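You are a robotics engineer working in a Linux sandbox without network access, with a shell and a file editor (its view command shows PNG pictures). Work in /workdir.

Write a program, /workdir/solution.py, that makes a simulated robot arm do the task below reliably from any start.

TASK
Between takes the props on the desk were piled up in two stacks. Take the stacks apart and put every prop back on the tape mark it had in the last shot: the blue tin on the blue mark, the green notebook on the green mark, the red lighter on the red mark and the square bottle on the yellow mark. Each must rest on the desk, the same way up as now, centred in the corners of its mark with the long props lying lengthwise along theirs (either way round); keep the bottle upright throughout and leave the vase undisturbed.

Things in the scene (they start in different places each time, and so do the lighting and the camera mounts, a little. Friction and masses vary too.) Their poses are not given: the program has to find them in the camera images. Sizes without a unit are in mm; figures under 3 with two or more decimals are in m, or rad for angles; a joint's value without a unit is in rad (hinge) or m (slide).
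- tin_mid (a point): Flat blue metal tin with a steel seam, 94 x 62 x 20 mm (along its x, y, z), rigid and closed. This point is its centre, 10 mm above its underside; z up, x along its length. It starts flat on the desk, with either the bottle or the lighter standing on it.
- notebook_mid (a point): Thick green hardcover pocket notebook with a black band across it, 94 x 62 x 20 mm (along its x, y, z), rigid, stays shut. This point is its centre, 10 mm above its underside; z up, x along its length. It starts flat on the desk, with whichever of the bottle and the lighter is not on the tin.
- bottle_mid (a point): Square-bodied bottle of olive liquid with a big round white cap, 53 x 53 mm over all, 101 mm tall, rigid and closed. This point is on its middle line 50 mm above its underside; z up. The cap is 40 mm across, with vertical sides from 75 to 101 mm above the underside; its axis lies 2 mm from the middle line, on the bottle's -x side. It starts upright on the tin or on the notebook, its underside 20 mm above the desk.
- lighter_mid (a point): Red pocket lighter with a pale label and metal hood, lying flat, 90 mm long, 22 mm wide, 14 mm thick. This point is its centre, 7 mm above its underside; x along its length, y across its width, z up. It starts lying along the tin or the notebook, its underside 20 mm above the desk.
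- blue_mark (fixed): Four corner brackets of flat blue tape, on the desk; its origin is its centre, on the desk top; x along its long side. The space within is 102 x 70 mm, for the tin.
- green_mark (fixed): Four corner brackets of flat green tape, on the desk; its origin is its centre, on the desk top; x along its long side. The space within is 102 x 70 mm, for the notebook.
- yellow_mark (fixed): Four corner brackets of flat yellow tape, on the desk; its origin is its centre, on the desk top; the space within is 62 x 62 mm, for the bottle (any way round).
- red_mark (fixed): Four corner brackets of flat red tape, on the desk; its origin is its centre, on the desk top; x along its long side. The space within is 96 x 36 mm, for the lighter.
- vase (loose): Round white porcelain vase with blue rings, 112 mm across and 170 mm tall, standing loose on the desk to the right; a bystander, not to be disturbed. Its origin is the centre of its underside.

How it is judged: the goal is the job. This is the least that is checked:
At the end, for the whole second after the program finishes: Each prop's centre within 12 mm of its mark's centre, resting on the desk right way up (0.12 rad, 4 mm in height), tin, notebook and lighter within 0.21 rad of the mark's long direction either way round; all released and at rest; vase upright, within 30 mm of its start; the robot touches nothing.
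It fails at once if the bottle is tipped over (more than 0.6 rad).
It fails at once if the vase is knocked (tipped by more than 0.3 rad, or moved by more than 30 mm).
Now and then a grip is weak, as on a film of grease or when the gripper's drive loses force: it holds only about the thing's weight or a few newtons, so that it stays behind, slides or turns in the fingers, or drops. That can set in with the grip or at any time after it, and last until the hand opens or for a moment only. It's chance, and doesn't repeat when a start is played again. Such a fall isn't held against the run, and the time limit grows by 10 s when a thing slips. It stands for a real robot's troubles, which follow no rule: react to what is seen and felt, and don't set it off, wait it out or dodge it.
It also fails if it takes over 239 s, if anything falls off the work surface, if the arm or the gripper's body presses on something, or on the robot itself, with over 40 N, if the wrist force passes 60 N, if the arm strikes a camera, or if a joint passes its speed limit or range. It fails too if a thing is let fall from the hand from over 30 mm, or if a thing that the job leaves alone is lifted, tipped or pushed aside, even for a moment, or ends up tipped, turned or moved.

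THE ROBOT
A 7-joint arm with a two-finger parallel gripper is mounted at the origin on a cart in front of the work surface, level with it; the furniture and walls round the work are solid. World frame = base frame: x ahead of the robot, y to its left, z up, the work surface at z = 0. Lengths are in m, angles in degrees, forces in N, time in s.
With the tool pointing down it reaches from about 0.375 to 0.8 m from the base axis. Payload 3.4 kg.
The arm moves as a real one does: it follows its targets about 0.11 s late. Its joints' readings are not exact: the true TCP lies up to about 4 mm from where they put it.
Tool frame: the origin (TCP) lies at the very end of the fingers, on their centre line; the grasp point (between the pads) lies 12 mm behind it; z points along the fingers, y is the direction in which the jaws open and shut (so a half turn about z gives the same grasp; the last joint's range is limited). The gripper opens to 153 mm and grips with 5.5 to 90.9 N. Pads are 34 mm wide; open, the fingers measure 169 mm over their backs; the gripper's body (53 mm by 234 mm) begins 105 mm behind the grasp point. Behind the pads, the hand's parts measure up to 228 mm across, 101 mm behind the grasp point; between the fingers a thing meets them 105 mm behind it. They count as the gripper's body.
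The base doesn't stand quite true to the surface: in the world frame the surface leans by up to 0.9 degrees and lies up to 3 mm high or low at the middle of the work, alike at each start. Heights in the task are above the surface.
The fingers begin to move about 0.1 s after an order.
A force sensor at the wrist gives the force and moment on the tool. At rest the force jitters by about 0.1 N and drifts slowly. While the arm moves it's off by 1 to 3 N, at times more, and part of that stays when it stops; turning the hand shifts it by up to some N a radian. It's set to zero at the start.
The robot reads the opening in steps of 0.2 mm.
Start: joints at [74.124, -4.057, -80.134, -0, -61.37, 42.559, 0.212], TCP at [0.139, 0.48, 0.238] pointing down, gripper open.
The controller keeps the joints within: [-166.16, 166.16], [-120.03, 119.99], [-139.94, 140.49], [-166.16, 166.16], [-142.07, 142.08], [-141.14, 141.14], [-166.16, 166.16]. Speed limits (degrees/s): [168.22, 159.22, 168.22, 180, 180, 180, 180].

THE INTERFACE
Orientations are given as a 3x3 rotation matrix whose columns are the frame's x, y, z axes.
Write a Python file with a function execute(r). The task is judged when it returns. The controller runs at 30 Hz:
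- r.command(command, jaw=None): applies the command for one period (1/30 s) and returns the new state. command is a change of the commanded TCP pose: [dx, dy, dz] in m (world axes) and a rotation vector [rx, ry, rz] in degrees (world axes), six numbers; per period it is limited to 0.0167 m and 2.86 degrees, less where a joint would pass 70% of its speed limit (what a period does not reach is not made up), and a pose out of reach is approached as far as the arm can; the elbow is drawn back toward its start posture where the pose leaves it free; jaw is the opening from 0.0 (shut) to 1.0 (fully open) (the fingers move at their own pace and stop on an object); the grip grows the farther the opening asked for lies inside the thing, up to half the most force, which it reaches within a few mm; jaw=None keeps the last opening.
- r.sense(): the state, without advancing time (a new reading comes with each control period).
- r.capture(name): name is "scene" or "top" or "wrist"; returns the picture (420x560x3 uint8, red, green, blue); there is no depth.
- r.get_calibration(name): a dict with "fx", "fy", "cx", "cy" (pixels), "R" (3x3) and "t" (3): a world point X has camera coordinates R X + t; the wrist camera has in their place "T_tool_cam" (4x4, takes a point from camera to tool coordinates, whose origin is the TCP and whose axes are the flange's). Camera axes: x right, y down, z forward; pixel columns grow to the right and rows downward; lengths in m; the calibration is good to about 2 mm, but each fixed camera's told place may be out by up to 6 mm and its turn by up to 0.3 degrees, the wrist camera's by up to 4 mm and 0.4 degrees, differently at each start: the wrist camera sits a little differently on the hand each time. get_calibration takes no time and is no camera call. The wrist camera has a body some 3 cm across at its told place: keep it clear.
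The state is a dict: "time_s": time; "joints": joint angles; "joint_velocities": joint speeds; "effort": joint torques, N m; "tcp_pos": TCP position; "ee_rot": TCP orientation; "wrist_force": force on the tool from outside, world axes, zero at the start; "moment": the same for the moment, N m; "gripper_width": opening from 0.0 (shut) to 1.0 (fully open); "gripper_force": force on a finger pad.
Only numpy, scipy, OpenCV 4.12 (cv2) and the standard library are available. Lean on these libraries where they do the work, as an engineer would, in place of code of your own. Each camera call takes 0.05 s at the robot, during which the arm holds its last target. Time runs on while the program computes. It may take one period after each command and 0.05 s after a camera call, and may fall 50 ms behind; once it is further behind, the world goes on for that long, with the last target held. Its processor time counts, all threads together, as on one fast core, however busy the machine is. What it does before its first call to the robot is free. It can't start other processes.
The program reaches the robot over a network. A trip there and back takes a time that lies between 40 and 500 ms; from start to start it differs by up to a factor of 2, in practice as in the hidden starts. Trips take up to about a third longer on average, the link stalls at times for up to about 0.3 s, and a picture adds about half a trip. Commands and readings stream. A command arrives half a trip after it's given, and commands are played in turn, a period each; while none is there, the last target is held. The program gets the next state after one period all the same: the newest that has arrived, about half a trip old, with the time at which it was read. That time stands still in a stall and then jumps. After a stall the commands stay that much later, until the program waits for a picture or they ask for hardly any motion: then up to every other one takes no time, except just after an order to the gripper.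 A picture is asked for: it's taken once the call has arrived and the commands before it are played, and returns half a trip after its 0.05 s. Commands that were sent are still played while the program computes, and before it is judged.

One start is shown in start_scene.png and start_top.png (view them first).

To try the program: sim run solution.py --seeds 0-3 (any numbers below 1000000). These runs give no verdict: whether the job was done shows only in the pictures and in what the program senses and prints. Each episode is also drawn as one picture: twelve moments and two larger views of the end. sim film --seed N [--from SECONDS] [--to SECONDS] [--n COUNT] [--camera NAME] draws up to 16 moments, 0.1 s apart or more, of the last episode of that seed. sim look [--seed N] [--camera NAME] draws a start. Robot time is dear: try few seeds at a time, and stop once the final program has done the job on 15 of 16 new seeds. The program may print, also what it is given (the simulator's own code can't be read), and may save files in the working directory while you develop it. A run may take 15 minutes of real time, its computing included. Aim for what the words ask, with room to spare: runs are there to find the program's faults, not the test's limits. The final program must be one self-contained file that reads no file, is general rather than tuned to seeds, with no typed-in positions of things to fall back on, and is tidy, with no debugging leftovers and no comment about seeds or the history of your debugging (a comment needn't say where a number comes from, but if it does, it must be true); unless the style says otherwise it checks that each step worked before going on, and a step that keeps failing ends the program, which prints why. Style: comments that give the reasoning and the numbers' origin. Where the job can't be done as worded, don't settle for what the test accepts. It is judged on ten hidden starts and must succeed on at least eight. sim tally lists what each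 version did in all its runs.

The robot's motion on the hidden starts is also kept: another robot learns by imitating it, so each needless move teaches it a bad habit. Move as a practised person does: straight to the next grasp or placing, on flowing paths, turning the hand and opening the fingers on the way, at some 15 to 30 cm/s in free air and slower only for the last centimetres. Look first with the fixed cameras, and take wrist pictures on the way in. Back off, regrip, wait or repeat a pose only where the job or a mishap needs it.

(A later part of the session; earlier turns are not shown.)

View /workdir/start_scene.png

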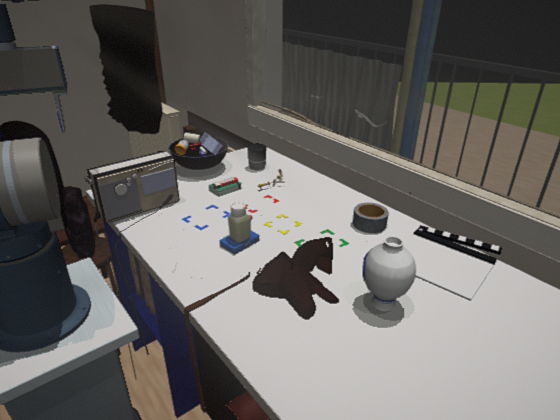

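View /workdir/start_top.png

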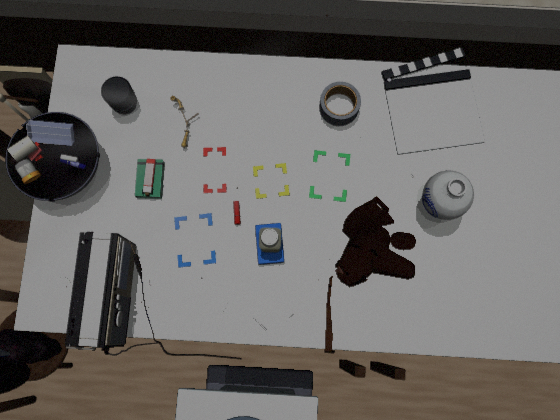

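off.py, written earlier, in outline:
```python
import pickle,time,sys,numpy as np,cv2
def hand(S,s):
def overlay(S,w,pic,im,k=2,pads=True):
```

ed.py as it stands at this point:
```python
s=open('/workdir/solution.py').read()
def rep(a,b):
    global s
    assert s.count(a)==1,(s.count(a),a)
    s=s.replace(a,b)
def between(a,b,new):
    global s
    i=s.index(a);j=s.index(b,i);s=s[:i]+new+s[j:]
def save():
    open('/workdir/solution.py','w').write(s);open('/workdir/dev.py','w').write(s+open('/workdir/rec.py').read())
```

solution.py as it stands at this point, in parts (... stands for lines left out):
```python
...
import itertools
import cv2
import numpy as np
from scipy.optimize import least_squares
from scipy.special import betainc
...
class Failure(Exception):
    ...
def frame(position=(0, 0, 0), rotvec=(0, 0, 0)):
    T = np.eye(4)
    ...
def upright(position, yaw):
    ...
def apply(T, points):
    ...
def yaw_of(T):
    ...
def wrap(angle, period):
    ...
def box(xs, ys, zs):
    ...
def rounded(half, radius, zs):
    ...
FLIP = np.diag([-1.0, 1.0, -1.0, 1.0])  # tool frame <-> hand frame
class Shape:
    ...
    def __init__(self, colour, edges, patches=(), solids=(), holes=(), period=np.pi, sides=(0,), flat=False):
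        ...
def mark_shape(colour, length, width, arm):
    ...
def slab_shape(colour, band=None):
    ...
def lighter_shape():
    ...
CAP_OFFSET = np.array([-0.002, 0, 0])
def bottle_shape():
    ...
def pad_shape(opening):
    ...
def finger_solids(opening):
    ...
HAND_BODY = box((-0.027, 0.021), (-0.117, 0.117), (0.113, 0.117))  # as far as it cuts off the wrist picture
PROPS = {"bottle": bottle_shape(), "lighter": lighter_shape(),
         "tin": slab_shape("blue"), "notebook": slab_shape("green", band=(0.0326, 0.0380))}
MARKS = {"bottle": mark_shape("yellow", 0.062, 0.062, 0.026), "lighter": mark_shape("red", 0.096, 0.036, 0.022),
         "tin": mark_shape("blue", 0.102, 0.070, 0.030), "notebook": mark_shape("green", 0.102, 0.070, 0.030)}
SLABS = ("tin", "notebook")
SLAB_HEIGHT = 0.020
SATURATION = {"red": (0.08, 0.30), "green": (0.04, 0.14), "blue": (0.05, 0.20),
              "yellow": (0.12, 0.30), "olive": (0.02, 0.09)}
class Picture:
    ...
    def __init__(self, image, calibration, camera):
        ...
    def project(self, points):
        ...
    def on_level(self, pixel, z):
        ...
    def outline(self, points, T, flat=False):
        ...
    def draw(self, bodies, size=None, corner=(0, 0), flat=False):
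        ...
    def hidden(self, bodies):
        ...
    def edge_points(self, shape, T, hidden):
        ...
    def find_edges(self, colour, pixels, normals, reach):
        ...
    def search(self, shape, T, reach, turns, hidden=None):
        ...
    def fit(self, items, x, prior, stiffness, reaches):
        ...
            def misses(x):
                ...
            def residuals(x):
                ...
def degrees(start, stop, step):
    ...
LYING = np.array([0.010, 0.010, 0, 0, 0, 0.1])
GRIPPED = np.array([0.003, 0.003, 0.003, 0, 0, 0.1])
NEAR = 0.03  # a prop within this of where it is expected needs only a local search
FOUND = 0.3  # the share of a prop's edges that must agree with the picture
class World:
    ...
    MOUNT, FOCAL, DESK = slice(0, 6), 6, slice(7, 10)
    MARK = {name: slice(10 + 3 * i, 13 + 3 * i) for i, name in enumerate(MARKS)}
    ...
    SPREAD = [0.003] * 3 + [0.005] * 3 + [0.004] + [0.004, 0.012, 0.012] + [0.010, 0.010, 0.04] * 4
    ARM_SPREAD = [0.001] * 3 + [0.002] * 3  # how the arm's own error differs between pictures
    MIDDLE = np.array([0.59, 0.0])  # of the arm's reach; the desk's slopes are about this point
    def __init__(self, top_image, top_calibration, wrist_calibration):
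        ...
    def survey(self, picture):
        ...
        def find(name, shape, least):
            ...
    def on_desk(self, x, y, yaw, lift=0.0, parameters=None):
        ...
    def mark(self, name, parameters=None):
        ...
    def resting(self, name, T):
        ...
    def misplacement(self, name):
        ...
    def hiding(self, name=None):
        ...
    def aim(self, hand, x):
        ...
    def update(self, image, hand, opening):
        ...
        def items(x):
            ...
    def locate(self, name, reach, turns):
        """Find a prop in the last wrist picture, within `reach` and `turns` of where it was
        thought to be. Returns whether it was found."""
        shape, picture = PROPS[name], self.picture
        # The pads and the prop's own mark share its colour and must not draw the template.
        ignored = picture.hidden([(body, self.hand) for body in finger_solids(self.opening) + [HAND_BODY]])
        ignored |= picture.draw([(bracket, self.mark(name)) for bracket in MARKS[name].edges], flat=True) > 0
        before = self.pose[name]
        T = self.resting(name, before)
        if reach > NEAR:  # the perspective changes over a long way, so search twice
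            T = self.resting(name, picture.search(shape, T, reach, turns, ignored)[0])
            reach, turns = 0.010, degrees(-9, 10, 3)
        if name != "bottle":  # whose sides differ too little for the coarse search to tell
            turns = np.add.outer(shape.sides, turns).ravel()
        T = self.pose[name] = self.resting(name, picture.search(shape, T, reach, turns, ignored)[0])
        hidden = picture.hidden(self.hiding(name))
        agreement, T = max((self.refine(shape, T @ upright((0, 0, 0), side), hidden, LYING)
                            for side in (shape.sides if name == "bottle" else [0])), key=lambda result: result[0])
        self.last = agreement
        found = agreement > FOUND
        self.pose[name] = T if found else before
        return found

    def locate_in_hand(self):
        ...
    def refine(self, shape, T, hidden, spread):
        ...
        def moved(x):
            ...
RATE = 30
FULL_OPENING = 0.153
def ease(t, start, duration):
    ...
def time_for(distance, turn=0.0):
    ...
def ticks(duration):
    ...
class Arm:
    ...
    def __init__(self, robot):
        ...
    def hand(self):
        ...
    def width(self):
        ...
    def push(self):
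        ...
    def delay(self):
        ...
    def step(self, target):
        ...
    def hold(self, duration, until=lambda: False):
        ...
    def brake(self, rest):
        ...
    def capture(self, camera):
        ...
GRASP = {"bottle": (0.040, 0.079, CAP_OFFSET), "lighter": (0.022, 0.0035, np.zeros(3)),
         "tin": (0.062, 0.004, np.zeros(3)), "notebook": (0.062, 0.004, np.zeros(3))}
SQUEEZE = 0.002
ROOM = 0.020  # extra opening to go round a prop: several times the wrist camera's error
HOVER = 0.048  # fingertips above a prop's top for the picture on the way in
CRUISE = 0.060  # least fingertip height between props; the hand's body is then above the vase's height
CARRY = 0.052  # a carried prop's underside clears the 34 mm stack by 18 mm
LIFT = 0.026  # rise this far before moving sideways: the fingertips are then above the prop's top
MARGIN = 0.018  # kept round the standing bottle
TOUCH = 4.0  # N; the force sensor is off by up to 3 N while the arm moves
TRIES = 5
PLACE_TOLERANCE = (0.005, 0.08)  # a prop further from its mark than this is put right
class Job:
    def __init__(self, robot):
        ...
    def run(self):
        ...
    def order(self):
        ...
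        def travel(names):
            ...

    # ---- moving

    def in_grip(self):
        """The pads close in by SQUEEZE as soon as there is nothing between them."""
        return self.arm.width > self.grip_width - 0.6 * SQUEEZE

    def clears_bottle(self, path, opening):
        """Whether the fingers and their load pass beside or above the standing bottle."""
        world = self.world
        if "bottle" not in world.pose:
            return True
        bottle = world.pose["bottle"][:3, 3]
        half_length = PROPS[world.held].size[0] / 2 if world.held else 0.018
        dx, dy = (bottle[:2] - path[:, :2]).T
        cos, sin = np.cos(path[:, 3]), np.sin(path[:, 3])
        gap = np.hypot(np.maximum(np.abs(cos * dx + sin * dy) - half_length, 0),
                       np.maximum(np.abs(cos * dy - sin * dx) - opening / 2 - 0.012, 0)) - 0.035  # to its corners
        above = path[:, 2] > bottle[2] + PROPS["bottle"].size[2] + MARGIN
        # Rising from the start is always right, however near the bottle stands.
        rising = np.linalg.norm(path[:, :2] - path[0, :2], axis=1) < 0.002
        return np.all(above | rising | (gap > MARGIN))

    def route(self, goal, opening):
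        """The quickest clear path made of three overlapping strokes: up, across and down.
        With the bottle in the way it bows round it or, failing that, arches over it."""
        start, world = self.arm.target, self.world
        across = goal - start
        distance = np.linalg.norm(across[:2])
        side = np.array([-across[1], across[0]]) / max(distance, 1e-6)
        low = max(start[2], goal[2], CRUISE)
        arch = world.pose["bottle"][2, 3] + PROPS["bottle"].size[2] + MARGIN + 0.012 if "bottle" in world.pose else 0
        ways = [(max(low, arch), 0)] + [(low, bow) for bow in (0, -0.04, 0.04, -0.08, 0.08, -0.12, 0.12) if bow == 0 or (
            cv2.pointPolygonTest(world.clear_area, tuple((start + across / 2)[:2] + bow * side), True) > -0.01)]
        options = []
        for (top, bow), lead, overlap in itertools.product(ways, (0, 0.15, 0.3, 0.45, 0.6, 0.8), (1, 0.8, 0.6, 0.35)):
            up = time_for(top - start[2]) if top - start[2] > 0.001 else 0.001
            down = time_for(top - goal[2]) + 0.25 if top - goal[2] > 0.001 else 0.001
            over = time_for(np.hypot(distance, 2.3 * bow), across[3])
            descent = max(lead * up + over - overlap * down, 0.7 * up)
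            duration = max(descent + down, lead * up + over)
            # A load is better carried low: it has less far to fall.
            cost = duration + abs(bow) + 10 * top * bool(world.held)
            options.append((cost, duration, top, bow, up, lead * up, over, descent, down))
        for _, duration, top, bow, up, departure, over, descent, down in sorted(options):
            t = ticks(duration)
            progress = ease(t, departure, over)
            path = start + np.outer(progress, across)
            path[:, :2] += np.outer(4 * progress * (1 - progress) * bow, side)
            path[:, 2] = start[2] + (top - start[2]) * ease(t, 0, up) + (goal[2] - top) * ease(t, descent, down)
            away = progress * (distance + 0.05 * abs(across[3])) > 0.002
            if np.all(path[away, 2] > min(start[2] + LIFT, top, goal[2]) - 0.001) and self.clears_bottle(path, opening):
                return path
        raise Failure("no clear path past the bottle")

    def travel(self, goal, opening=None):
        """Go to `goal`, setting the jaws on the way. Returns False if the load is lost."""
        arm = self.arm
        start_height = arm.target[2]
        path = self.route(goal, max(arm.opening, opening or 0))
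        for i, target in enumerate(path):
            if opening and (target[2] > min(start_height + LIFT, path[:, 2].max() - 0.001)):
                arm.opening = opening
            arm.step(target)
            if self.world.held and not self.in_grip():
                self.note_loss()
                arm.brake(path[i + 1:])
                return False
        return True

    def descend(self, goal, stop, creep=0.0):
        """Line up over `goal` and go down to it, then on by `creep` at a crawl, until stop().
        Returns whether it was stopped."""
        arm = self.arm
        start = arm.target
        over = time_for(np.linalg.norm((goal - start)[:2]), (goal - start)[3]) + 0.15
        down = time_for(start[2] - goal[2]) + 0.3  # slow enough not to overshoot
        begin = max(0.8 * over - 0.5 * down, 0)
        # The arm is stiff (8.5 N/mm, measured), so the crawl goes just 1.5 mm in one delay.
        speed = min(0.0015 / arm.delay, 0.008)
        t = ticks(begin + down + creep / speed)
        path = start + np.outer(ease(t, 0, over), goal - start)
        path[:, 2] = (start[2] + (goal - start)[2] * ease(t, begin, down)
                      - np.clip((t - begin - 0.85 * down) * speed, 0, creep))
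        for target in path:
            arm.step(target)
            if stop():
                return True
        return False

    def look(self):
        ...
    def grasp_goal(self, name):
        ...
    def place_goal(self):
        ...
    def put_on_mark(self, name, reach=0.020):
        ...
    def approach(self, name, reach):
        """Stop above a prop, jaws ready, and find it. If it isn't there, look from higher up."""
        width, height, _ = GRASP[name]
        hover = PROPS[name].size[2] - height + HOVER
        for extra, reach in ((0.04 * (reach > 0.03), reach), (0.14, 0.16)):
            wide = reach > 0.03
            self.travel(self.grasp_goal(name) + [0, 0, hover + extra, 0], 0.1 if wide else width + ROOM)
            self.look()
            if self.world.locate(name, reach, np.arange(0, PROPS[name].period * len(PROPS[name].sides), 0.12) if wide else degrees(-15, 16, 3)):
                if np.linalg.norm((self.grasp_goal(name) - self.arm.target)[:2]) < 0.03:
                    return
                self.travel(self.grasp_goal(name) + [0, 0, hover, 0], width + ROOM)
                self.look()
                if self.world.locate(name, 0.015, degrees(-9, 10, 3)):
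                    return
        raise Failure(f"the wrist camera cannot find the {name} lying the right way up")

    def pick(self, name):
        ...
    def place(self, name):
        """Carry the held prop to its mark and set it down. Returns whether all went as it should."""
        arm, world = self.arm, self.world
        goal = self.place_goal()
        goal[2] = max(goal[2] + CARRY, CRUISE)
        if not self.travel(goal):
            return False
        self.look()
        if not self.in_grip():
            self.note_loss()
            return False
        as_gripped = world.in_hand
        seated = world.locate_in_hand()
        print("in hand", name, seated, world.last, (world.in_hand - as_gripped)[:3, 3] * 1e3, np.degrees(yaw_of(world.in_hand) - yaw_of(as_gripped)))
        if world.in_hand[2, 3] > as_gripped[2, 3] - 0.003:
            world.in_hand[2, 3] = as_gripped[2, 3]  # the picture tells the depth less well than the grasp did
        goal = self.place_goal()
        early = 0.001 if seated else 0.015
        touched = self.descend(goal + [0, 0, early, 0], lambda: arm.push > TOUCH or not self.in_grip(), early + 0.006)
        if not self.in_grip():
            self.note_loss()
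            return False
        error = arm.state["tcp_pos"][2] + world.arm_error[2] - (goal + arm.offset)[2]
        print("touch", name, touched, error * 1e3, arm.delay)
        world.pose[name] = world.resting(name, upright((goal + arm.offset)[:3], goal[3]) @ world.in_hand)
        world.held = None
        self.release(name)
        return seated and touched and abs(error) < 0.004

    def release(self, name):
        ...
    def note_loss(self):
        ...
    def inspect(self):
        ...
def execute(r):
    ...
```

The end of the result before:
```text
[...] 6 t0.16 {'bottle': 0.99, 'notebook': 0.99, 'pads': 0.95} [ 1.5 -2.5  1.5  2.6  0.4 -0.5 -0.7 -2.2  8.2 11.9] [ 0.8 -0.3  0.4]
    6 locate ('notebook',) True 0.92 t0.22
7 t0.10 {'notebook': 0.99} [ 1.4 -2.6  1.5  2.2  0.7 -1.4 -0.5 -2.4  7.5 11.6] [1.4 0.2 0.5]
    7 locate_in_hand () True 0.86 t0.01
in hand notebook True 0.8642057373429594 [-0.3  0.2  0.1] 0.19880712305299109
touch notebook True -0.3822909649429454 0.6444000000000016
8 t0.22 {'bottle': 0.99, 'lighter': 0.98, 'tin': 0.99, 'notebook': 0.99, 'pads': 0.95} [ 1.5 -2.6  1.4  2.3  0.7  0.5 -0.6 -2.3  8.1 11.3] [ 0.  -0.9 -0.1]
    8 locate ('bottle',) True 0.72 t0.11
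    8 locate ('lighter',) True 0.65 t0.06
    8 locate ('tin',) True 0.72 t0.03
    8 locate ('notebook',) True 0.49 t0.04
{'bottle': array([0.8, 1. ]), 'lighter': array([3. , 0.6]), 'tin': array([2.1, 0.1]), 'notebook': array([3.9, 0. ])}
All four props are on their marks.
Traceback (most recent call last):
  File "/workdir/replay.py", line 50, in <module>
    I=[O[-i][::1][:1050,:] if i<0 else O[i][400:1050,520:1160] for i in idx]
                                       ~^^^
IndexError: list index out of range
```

```bash
cd /workdir; for s in $(seq 7 48); do sim look --seed $s --camera top >/dev/null & [ $((s%4)) = 0 ] && wait; done; wait; cat > tops.py <<'E'
from off import *
import solution as S
cal=pickle.load(open('d/p1.pk','rb'))[0];O=[]
np.set_printoptions(precision=2)
srch=S.Picture.search;sc=[]
def f(self,*a,**k):
    v=srch(self,*a,**k);sc.append(v[1]);return v
S.Picture.search=f
for s in range(1,49):
    im=cv2.imread(f'pics/look_{s}.png')[:,:,::-1].copy();sc.clear()
    try: w=S.World(im,cal['top'],cal['wrist'])
    except S.Failure as e: print(s,e,sc);continue
    print(s,np.array(sc[1:12:2]),np.array(sc[12:]),w.under['bottle'],[int(np.degrees(S.wrap(S.yaw_of(w.pose[n]),np.pi))) for n in ('tin','notebook','lighter')])
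    p=S.Picture(im,cal['top'],np.linalg.inv(np.r_[np.c_[cal['top']['R'],cal['top']['t']],[[0,0,0,1]]]))
    O.append(cv2.resize(overlay(S,w,p,im,2,False)[240:620,200:720],(390,285),interpolation=cv2.INTER_AREA))
for k in (0,1): cv2.imwrite(f'm{k}.png',np.vstack([np.hstack(O[i:i+4]) for i in range(24*k,24*k+24,4)]))
E
python3 tops.py
```

View /workdir/m0.png

View /workdir/m1.png

```text
1 [0.85 0.86 0.85 0.84 0.62 0.44] [0.04 0.81 0.92 0.26] notebook [26, -3, 1]
2 [0.78 0.78 0.77 0.76 0.51 0.55] [0.76 0.11 0.23 1.06] tin [-19, -23, -23]
3 [0.78 0.79 0.82 0.84 0.52 0.55] [0.59 0.08 0.26 0.98] tin [4, -19, -14]
4 [0.85 0.8  0.84 0.86 0.41 0.58] [0.74 0.17 0.28 1.06] tin [-21, -13, -8]
5 [0.77 0.78 0.75 0.76 0.49 0.53] [0.56 0.39 0.28 1.07] tin [-11, -25, -30]
6 [0.77 0.76 0.76 0.83 0.59 0.38] [0.05 0.68 0.89 0.27] notebook [-9, -15, -4]
7 [0.8  0.77 0.75 0.83 0.59 0.4 ] [0.44 0.57 0.97 0.24] notebook [20, -5, -9]
8 [0.82 0.85 0.9  0.87 0.63 0.42] [0.09 0.7  0.94 0.26] notebook [-13, 16, 11]
9 [0.78 0.74 0.77 0.74 0.63 0.44] [0.06 0.72 0.99 0.31] notebook [-17, -25, -27]
10 [0.76 0.74 0.78 0.78 0.6  0.36] [0.02 0.72 0.8  0.26] notebook [-11, 24, 18]
11 [0.85 0.79 0.85 0.82 0.65 0.4 ] [0.05 0.77 1.01 0.23] notebook [-25, -21, -25]
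12 [0.76 0.77 0.77 0.77 0.61 0.45] [0.13 0.69 0.96 0.32] notebook [10, 14, 15]
13 [0.8  0.84 0.84 0.85 0.45 0.51] [0.76 0.1  0.32 1.08] tin [18, 8, 13]
14 [0.81 0.78 0.77 0.78 0.42 0.54] [0.77 0.17 0.29 0.99] tin [-9, 16, 11]
15 [0.79 0.83 0.82 0.86 0.47 0.51] [0.66 0.16 0.26 1.12] tin [-27, -11, -16]
16 [0.77 0.9  0.87 0.8  0.63 0.46] [0.02 0.64 0.92 0.24] notebook [-11, -25, -31]
17 [0.76 0.76 0.74 0.75 0.4  0.51] [0.7  0.11 0.33 1.  ] tin [-27, 2, -3]
18 [0.78 0.84 0.83 0.85 0.6  0.27] [0.03 0.7  0.95 0.19] notebook [-7, 7, 7]
19 [0.72 0.7  0.77 0.75 0.62 0.26] [0.04 0.72 0.76 0.2 ] notebook [-25, 2, 0]
20 [0.8  0.81 0.83 0.86 0.62 0.36] [0.04 0.8  0.97 0.26] notebook [0, 26, 24]
21 [0.72 0.75 0.74 0.74 0.6  0.35] [0.02 0.63 0.95 0.23] notebook [-25, -15, -25]
22 [0.8  0.84 0.87 0.9  0.59 0.46] [0.11 0.73 0.85 0.24] notebook [-2, -23, -22]
23 [0.79 0.76 0.78 0.79 0.49 0.52] [0.7  0.11 0.3  1.03] tin [-15, -13, -18]
24 [0.79 0.81 0.79 0.78 0.59 0.41] [0.16 0.6  0.95 0.28] notebook [6, 14, 21]
25 [0.76 0.78 0.79 0.75 0.44 0.5 ] [0.64 0.07 0.24 0.96] tin [0, 18, 13]
26 [0.79 0.82 0.86 0.79 0.53 0.57] [0.61 0.1  0.27 1.06] tin [-19, 24, 24]
27 [0.79 0.79 0.75 0.79 0.6  0.39] [0.02 0.67 0.88 0.24] notebook [6, -21, -18]
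28 [0.79 0.77 0.79 0.74 0.64 0.43] [0.04 0.73 1.   0.31] notebook [-7, -15, -7]
29 [0.74 0.78 0.78 0.77 0.59 0.33] [0.02 0.7  0.95 0.23] notebook [2, -21, -22]
30 [0.79 0.81 0.82 0.83 0.64 0.42] [0.04 0.82 0.86 0.29] notebook [-13, -9, -3]
31 [0.79 0.78 0.8  0.81 0.62 0.44] [0.03 0.69 0.79 0.27] notebook [-7, 12, 7]
32 [0.74 0.8  0.76 0.79 0.46 0.54] [0.74 0.12 0.33 1.02] tin [-3, -15, -15]
33 [0.79 0.76 0.75 0.78 0.37 0.54] [0.62 0.26 0.36 1.01] tin [-7, 14, 4]
34 [0.76 0.79 0.79 0.84 0.54 0.49] [0.63 0.09 0.27 0.89] tin [-19, -1, -6]
35 [0.8  0.81 0.83 0.86 0.58 0.29] [0.07 0.62 0.99 0.19] notebook [8, 20, 18]
36 [0.77 0.75 0.8  0.77 0.37 0.35] [0.5  0.07 0.24 0.74] tin [24, 22, 17]
37 [0.8  0.78 0.8  0.81 0.46 0.55] [0.7  0.21 0.29 1.07] tin [-17, -17, -27]
38 [0.86 0.79 0.81 0.8  0.61 0.38] [0.03 0.72 0.92 0.23] notebook [-29, -17, -24]
39 [0.83 0.8  0.83 0.83 0.41 0.54] [0.72 0.14 0.31 1.01] tin [0, -7, -17]
40 [0.83 0.78 0.82 0.82 0.61 0.43] [0.15 0.72 0.95 0.24] notebook [12, -21, -27]
41 [0.83 0.79 0.79 0.87 0.63 0.39] [0.04 0.81 0.86 0.25] notebook [22, -11, -2]
42 [0.82 0.83 0.85 0.87 0.62 0.43] [0.1  0.71 1.01 0.26] notebook [18, -13, -11]
43 [0.75 0.79 0.77 0.81 0.56 0.33] [0.08 0.7  0.85 0.26] notebook [4, 8, 9]
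44 [0.73 0.81 0.76 0.8  0.45 0.48] [0.54 0.09 0.25 1.  ] tin [14, 7, -2]
45 [0.76 0.75 0.74 0.73 0.43 0.51] [0.75 0.12 0.25 1.02] tin [10, 4, 9]
46 [0.8  0.84 0.78 0.8  0.63 0.39] [0.05 0.8  1.04 0.25] notebook [16, 4, 1]
47 [0.83 0.82 0.84 0.84 0.67 0.44] [0.04 0.68 0.65 0.24] notebook [-27, 14, 12]
48 [0.85 0.8  0.83 0.83 0.63 0.43] [0.12 0.74 1.   0.28] notebook [6, 12, 16]
```

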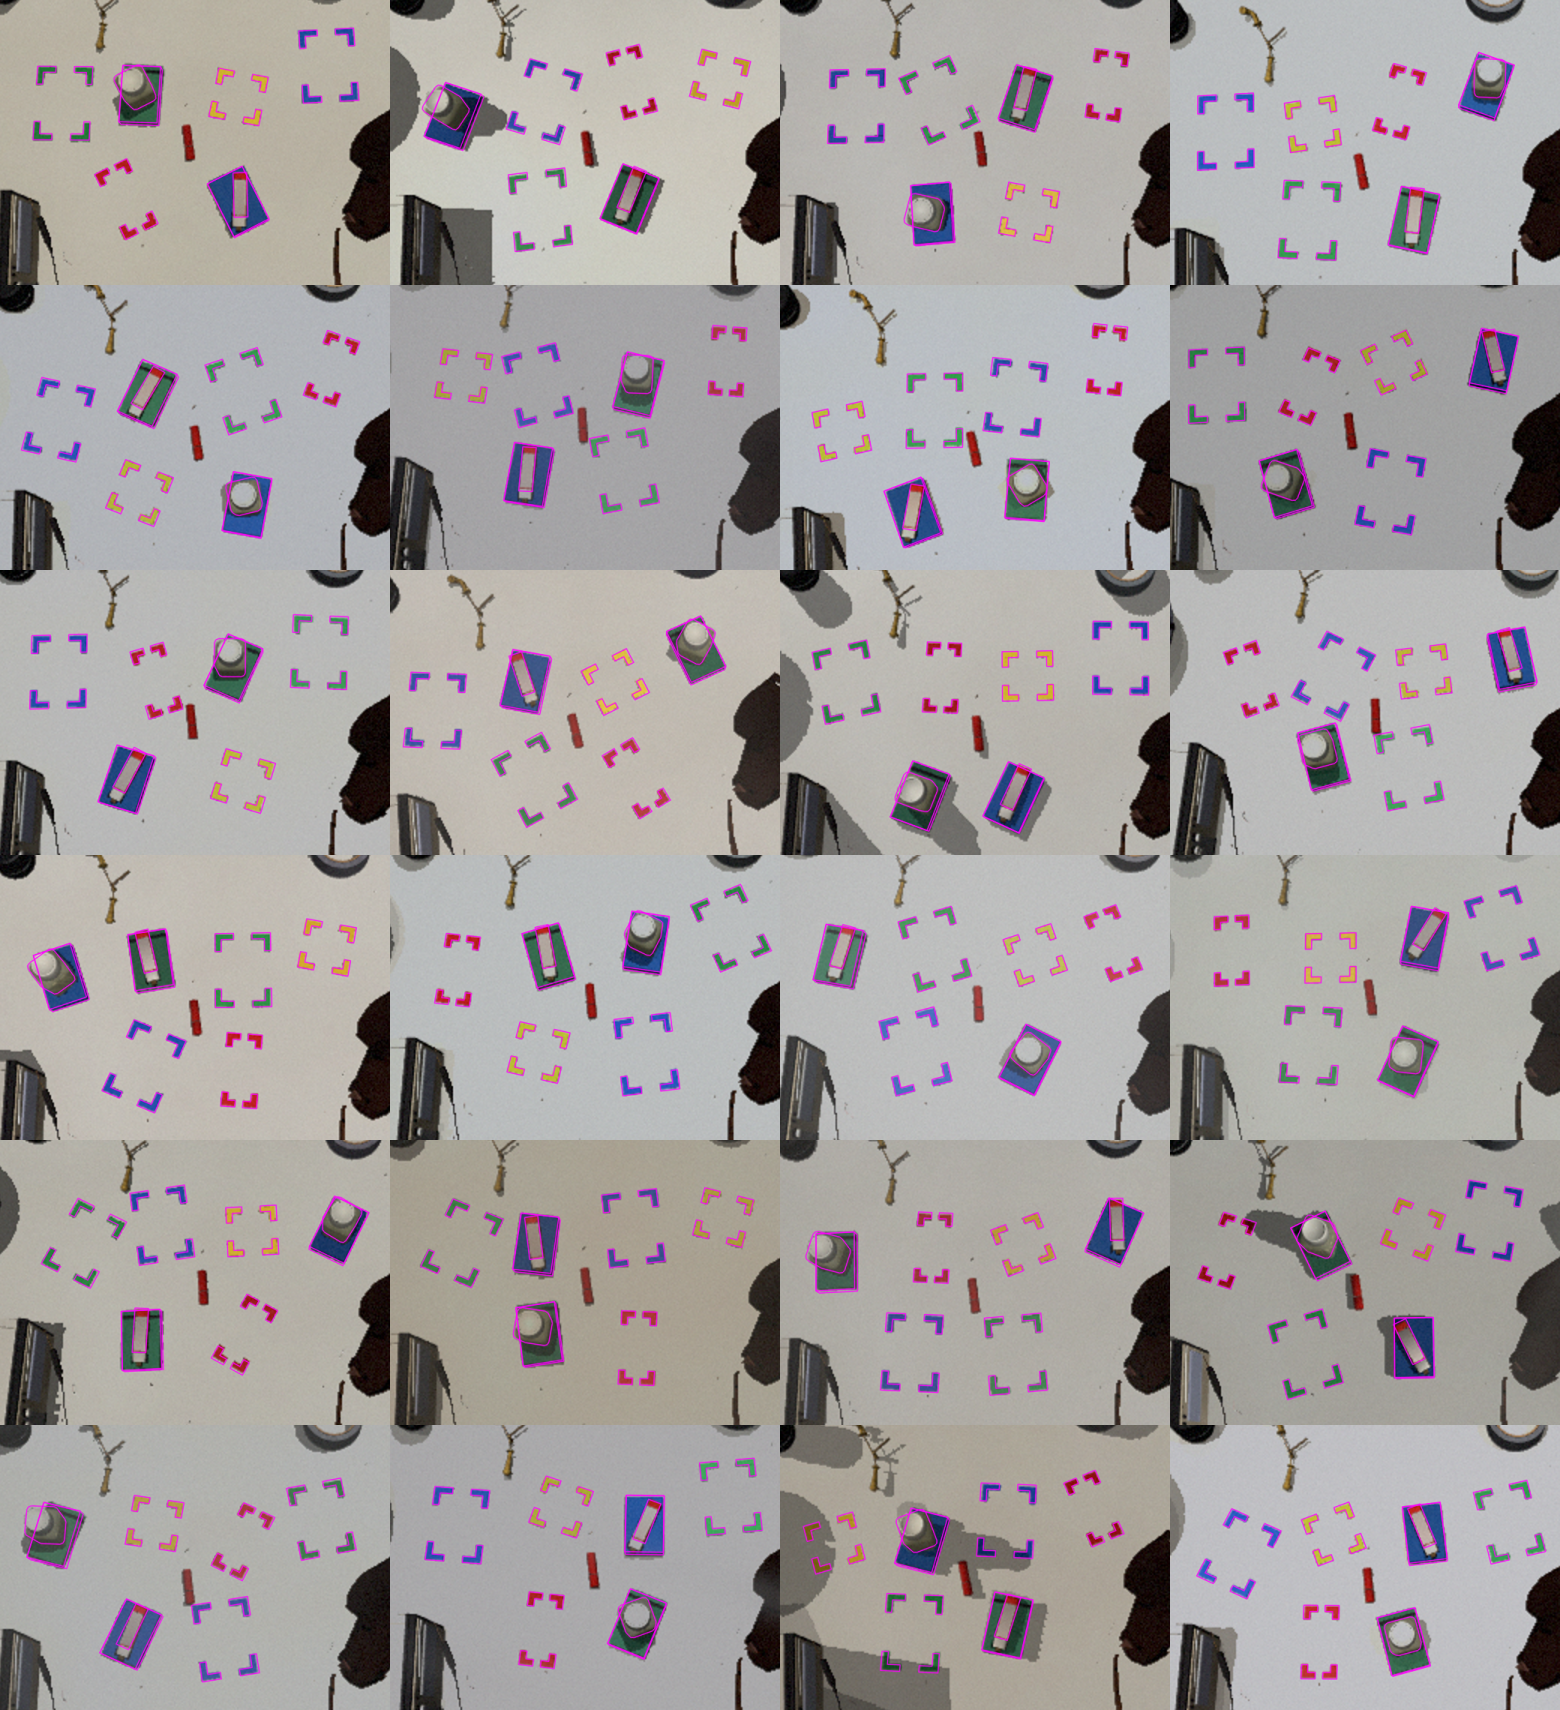

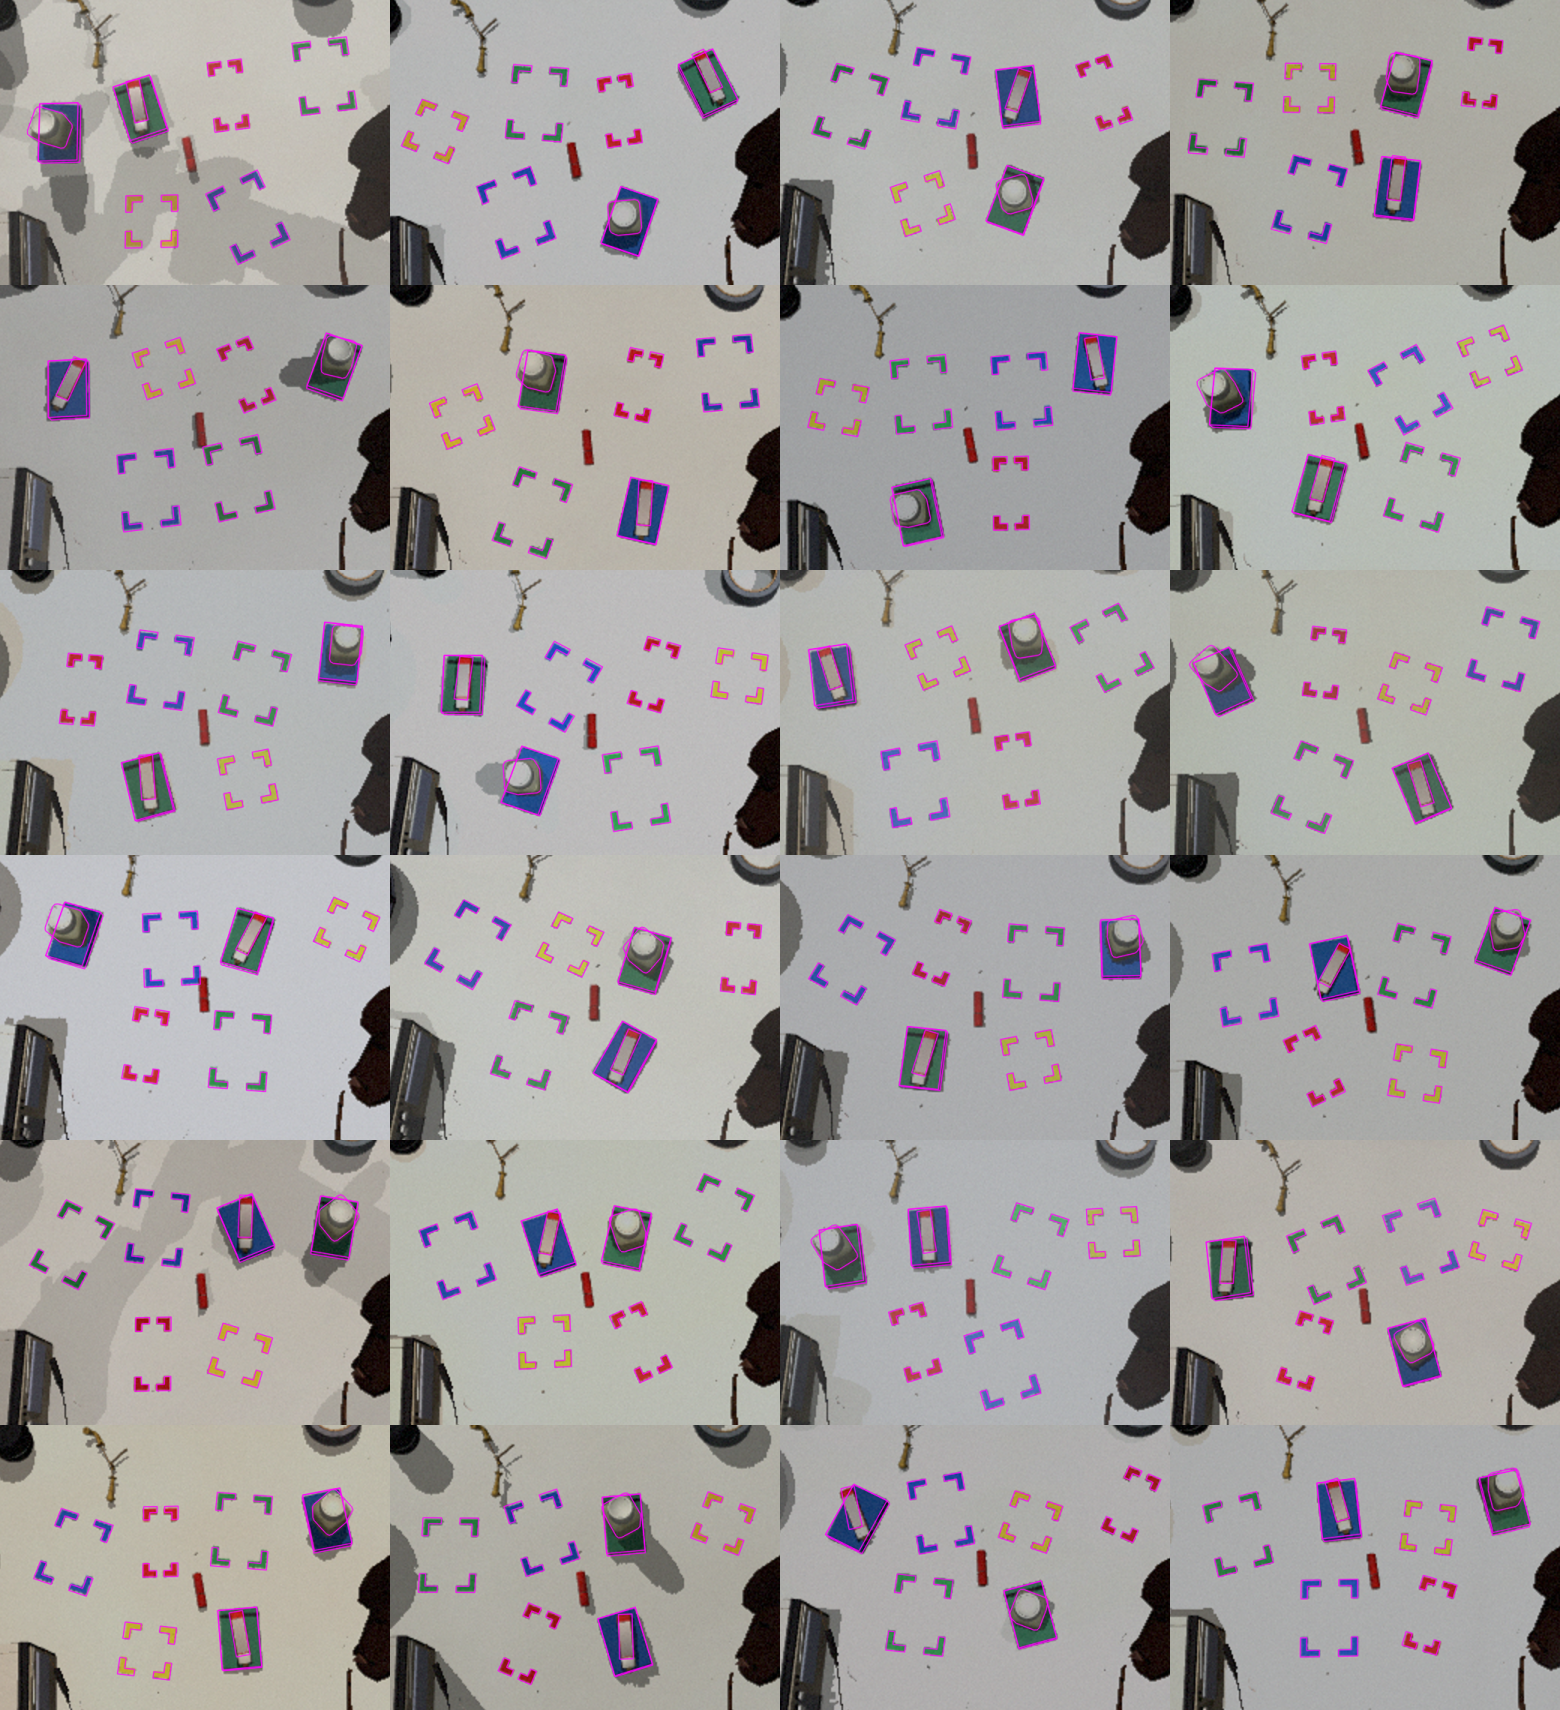

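```bash
cd /workdir; cat > radio.py <<'E'
from off import *
import solution as S
cal,pics,_=pickle.load(open('d/p1.pk','rb'))
sift=cv2.SIFT_create(contrastThreshold=0.01)
def feat(im):
    g=cv2.cvtColor(im,cv2.COLOR_RGB2GRAY);g=(g*(150/np.percentile(g,75))).clip(0,255).astype('u1');m=np.zeros_like(g);m[40:350,60:500]=1
    return sift.detectAndCompute(g,m)
k0,d0=feat(pics[0][1]);R=[]
for s in range(1,49):
    im=cv2.imread(f'pics/look_{s}.png')[:,:,::-1].copy();k,d=feat(im)
    m=[a for a,b in cv2.BFMatcher().knnMatch(d,d0,k=2) if a.distance<.8*b.distance]
    H,inl=cv2.findHomography(np.float32([k[a.queryIdx].pt for a in m]),np.float32([k0[a.trainIdx].pt for a in m]),cv2.RANSAC,1.2)
    w=S.World(cv2.warpPerspective(im,H,(560,420)),cal['top'],cal['wrist'])
    P=[(n+'M',w.mark(n)) for n in S.MARKS]+[(n,w.pose[n]) for n in ('tin','notebook','lighter')]
    c=np.array([T[:2,3] for _,T in P[:6]]);D=np.linalg.norm(c[:,None]-c,axis=2)+np.eye(6)
    for n,T in P:
        if n=='bottleM' or T[0,3]>.58 or T[1,3]<.09: continue
        B=S.apply(T,np.array([[x,y,0] for x in np.linspace(-.027,.027,9) for y in (-.117,.117)]))
        g=np.hypot(np.maximum(B[:,0]-.471,0),np.maximum(.295-B[:,1],0)).min()
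        R.append((round(g*1e3),s,n,T[:2,3].round(3),round(np.degrees(S.wrap(S.yaw_of(T),np.pi))),int(inl.sum()),round(D[0].min()*1e3)))
for r in sorted(R,key=lambda r:r[0])[:16]: print(r)
print(min(r[-1] for r in R))
E
python3 radio.py
```

```text
(10, 7, 'tin', array([0.464, 0.165]), 16, 49, 156)
(10, 7, 'lighter', array([0.459, 0.165]), -14, 49, 156)
(12, 9, 'tin', array([0.461, 0.163]), -18, 69, 186)
(14, 8, 'notebook', array([0.475, 0.161]), 16, 60, 141)
(14, 35, 'tinM', array([0.453, 0.162]), 8, 66, 149)
(15, 19, 'tinM', array([0.467, 0.162]), -4, 62, 148)
(16, 1, 'lighterM', array([0.472, 0.162]), 26, 281, 155)
(17, 26, 'tinM', array([0.484, 0.16 ]), 16, 64, 170)
(18, 15, 'tinM', array([0.477, 0.157]), 18, 66, 127)
(18, 16, 'notebookM', array([0.484, 0.157]), -6, 68, 146)
(22, 38, 'notebookM', array([0.477, 0.153]), -10, 57, 127)
(22, 47, 'notebookM', array([0.479, 0.155]), -4, 66, 148)
(23, 23, 'notebookM', array([0.477, 0.153]), -6, 50, 149)
(24, 17, 'notebook', array([0.466, 0.154]), 4, 52, 145)
(24, 17, 'lighter', array([0.468, 0.154]), -1, 52, 145)
(25, 40, 'lighterM', array([0.479, 0.153]), 26, 56, 167)
127
```

```bash
cd /workdir; python3 - <<'E'
from ed import *
between("    def clears_bottle","    def route",'''    def clear_of_bottle(self, path, opening):
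        """For each point of a path, whether the fingers and their load are beside or above the bottle."""
        world = self.world
        if world.held == "bottle":
            return np.ones(len(path), bool)
        bottle = world.pose["bottle"][:3, 3]
        half_length = PROPS[world.held].size[0] / 2 if world.held else 0.018
        dx, dy = (bottle[:2] - path[:, :2]).T
        cos, sin = np.cos(path[:, 3]), np.sin(path[:, 3])
        # The fingers are about 12 mm thick at that height, and the bottle's corners reach 35 mm.
        gap = np.hypot(np.maximum(np.abs(cos * dx + sin * dy) - half_length, 0),
                       np.maximum(np.abs(cos * dy - sin * dx) - opening / 2 - 0.012, 0)) - 0.035
        above = path[:, 2] > bottle[2] + PROPS["bottle"].size[2] + MARGIN
        # The goal itself may lie closer to the bottle than the margin.
        return above | (gap > (MARGIN if above[-1] else np.clip(gap[-1] - 0.003, 0, MARGIN)))

''')
rep('''            if np.all(path[away, 2] > min(start[2] + LIFT, top, goal[2]) - 0.001) and self.clears_bottle(path, opening):
''','''            high = path[:, 2] > min(start[2] + LIFT, goal[2]) - 0.001
            if np.all((high & self.clear_of_bottle(path, opening))[away]):
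''')
between("        start_height = arm.target[2]","            arm.step(target)\n            if self.world.held",'''        opening = opening or arm.opening
        path = self.route(goal, max(arm.opening, opening))
        # The jaws wait until they are above what they have just let go of, and free to open.
        free = self.clear_of_bottle(path, opening) & (path[:, 2] > min(arm.target[2] + LIFT + 0.008, goal[2] - 0.001))
        for i, target in enumerate(path):
            if free[i:].all():
                arm.opening = opening
''')
rep("raise Failure(\"no clear path past the bottle\")","raise Failure(\"there is no room for the fingers beside the bottle\")")
s=s.replace("reach > 0.03","reach > NEAR").replace("< 0.03:","< NEAR:")
rep("np.degrees(yaw_of(world.in_hand) - yaw_of(as_gripped)))","np.degrees(wrap(yaw_of(world.in_hand) - yaw_of(as_gripped), np.pi)).round(1))")
rep('seated, world.last,','seated, round(world.last, 2),')
rep('error * 1e3, arm.delay)','round(error * 1e3, 1), round(arm.delay, 2), round(arm.state["time_s"], 1))')
save()
E
sim run dev.py --seeds 6-8
```

```text
seed 6: ran (48.05 s, 1.1 s of it while the program computed)
  peaks (forces smoothed over 0.04 s; joint_speed as a share of its limit): {'wrist_N': 15.51, 'joint_speed': 0.29}
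  printed:
    in hand bottle True 0.57 [1.02 0.36 2.04] 0.2
    touch bottle True -0.5 0.48 13.6
    in hand lighter True 0.93 [0.77 0.3  1.26] 0.3
    touch lighter True 1.7 0.49 24.1
    in hand notebook True 0.86 [0.33 0.21 1.05] 0.1
    touch notebook True -0.0 0.49 33.7
    in hand tin True 0.91 [-0.7   0.2  -0.55] 0.2
    touch tin True -0.1 0.49 43.3
    {'bottle': array([1.2, 0.5]), 'lighter': array([4.4, 1.3]), 'tin': array([1.5, 0.3]), 'notebook': array([1.4, 0. ])}
    All four props are on their marks.
    log 573084
seed 7: ran (52.59 s, 1.43 s of it while the program computed)
  peaks (forces smoothed over 0.04 s; joint_speed as a share of its limit): {'wrist_N': 15.02, 'joint_speed': 0.42}
  printed:
    in hand bottle True 0.53 [1.24 0.65 3.18] 4.4
    touch bottle True 0.7 0.42 11.3
    The lighter slipped out of the fingers.
    in hand lighter True 0.95 [0.73 0.34 0.53] 0.0
    touch lighter True 1.5 0.42 27.6
    in hand tin True 0.83 [-0.04  0.21  0.9 ] 0.0
    touch tin True -1.2 0.42 38.6
    in hand notebook True 0.82 [-0.04  0.21  2.15] 0.1
    touch notebook True -0.2 0.42 48.2
    {'bottle': array([2.2, 4. ]), 'lighter': array([3.1, 0.2]), 'tin': array([1.7, 0.1]), 'notebook': array([0.7, 0.1])}
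    All four props are on their marks.
    log 573084
seed 8: ran (9.09 s, 0.69 s of it while the program computed)
  peaks (forces smoothed over 0.04 s; joint_speed as a share of its limit): {'wrist_N': 3.82, 'joint_speed': 0.31}
  printed:
    Stopped: the wrist camera cannot find the bottle lying the right way up.
    log 573084
seed 6 drawn, picture: /workdir/pics/film_6_6.png
seed 7 drawn, picture: /workdir/pics/film_6_7.png
seed 8 drawn, picture: /workdir/pics/film_6_8.png
3 run
```

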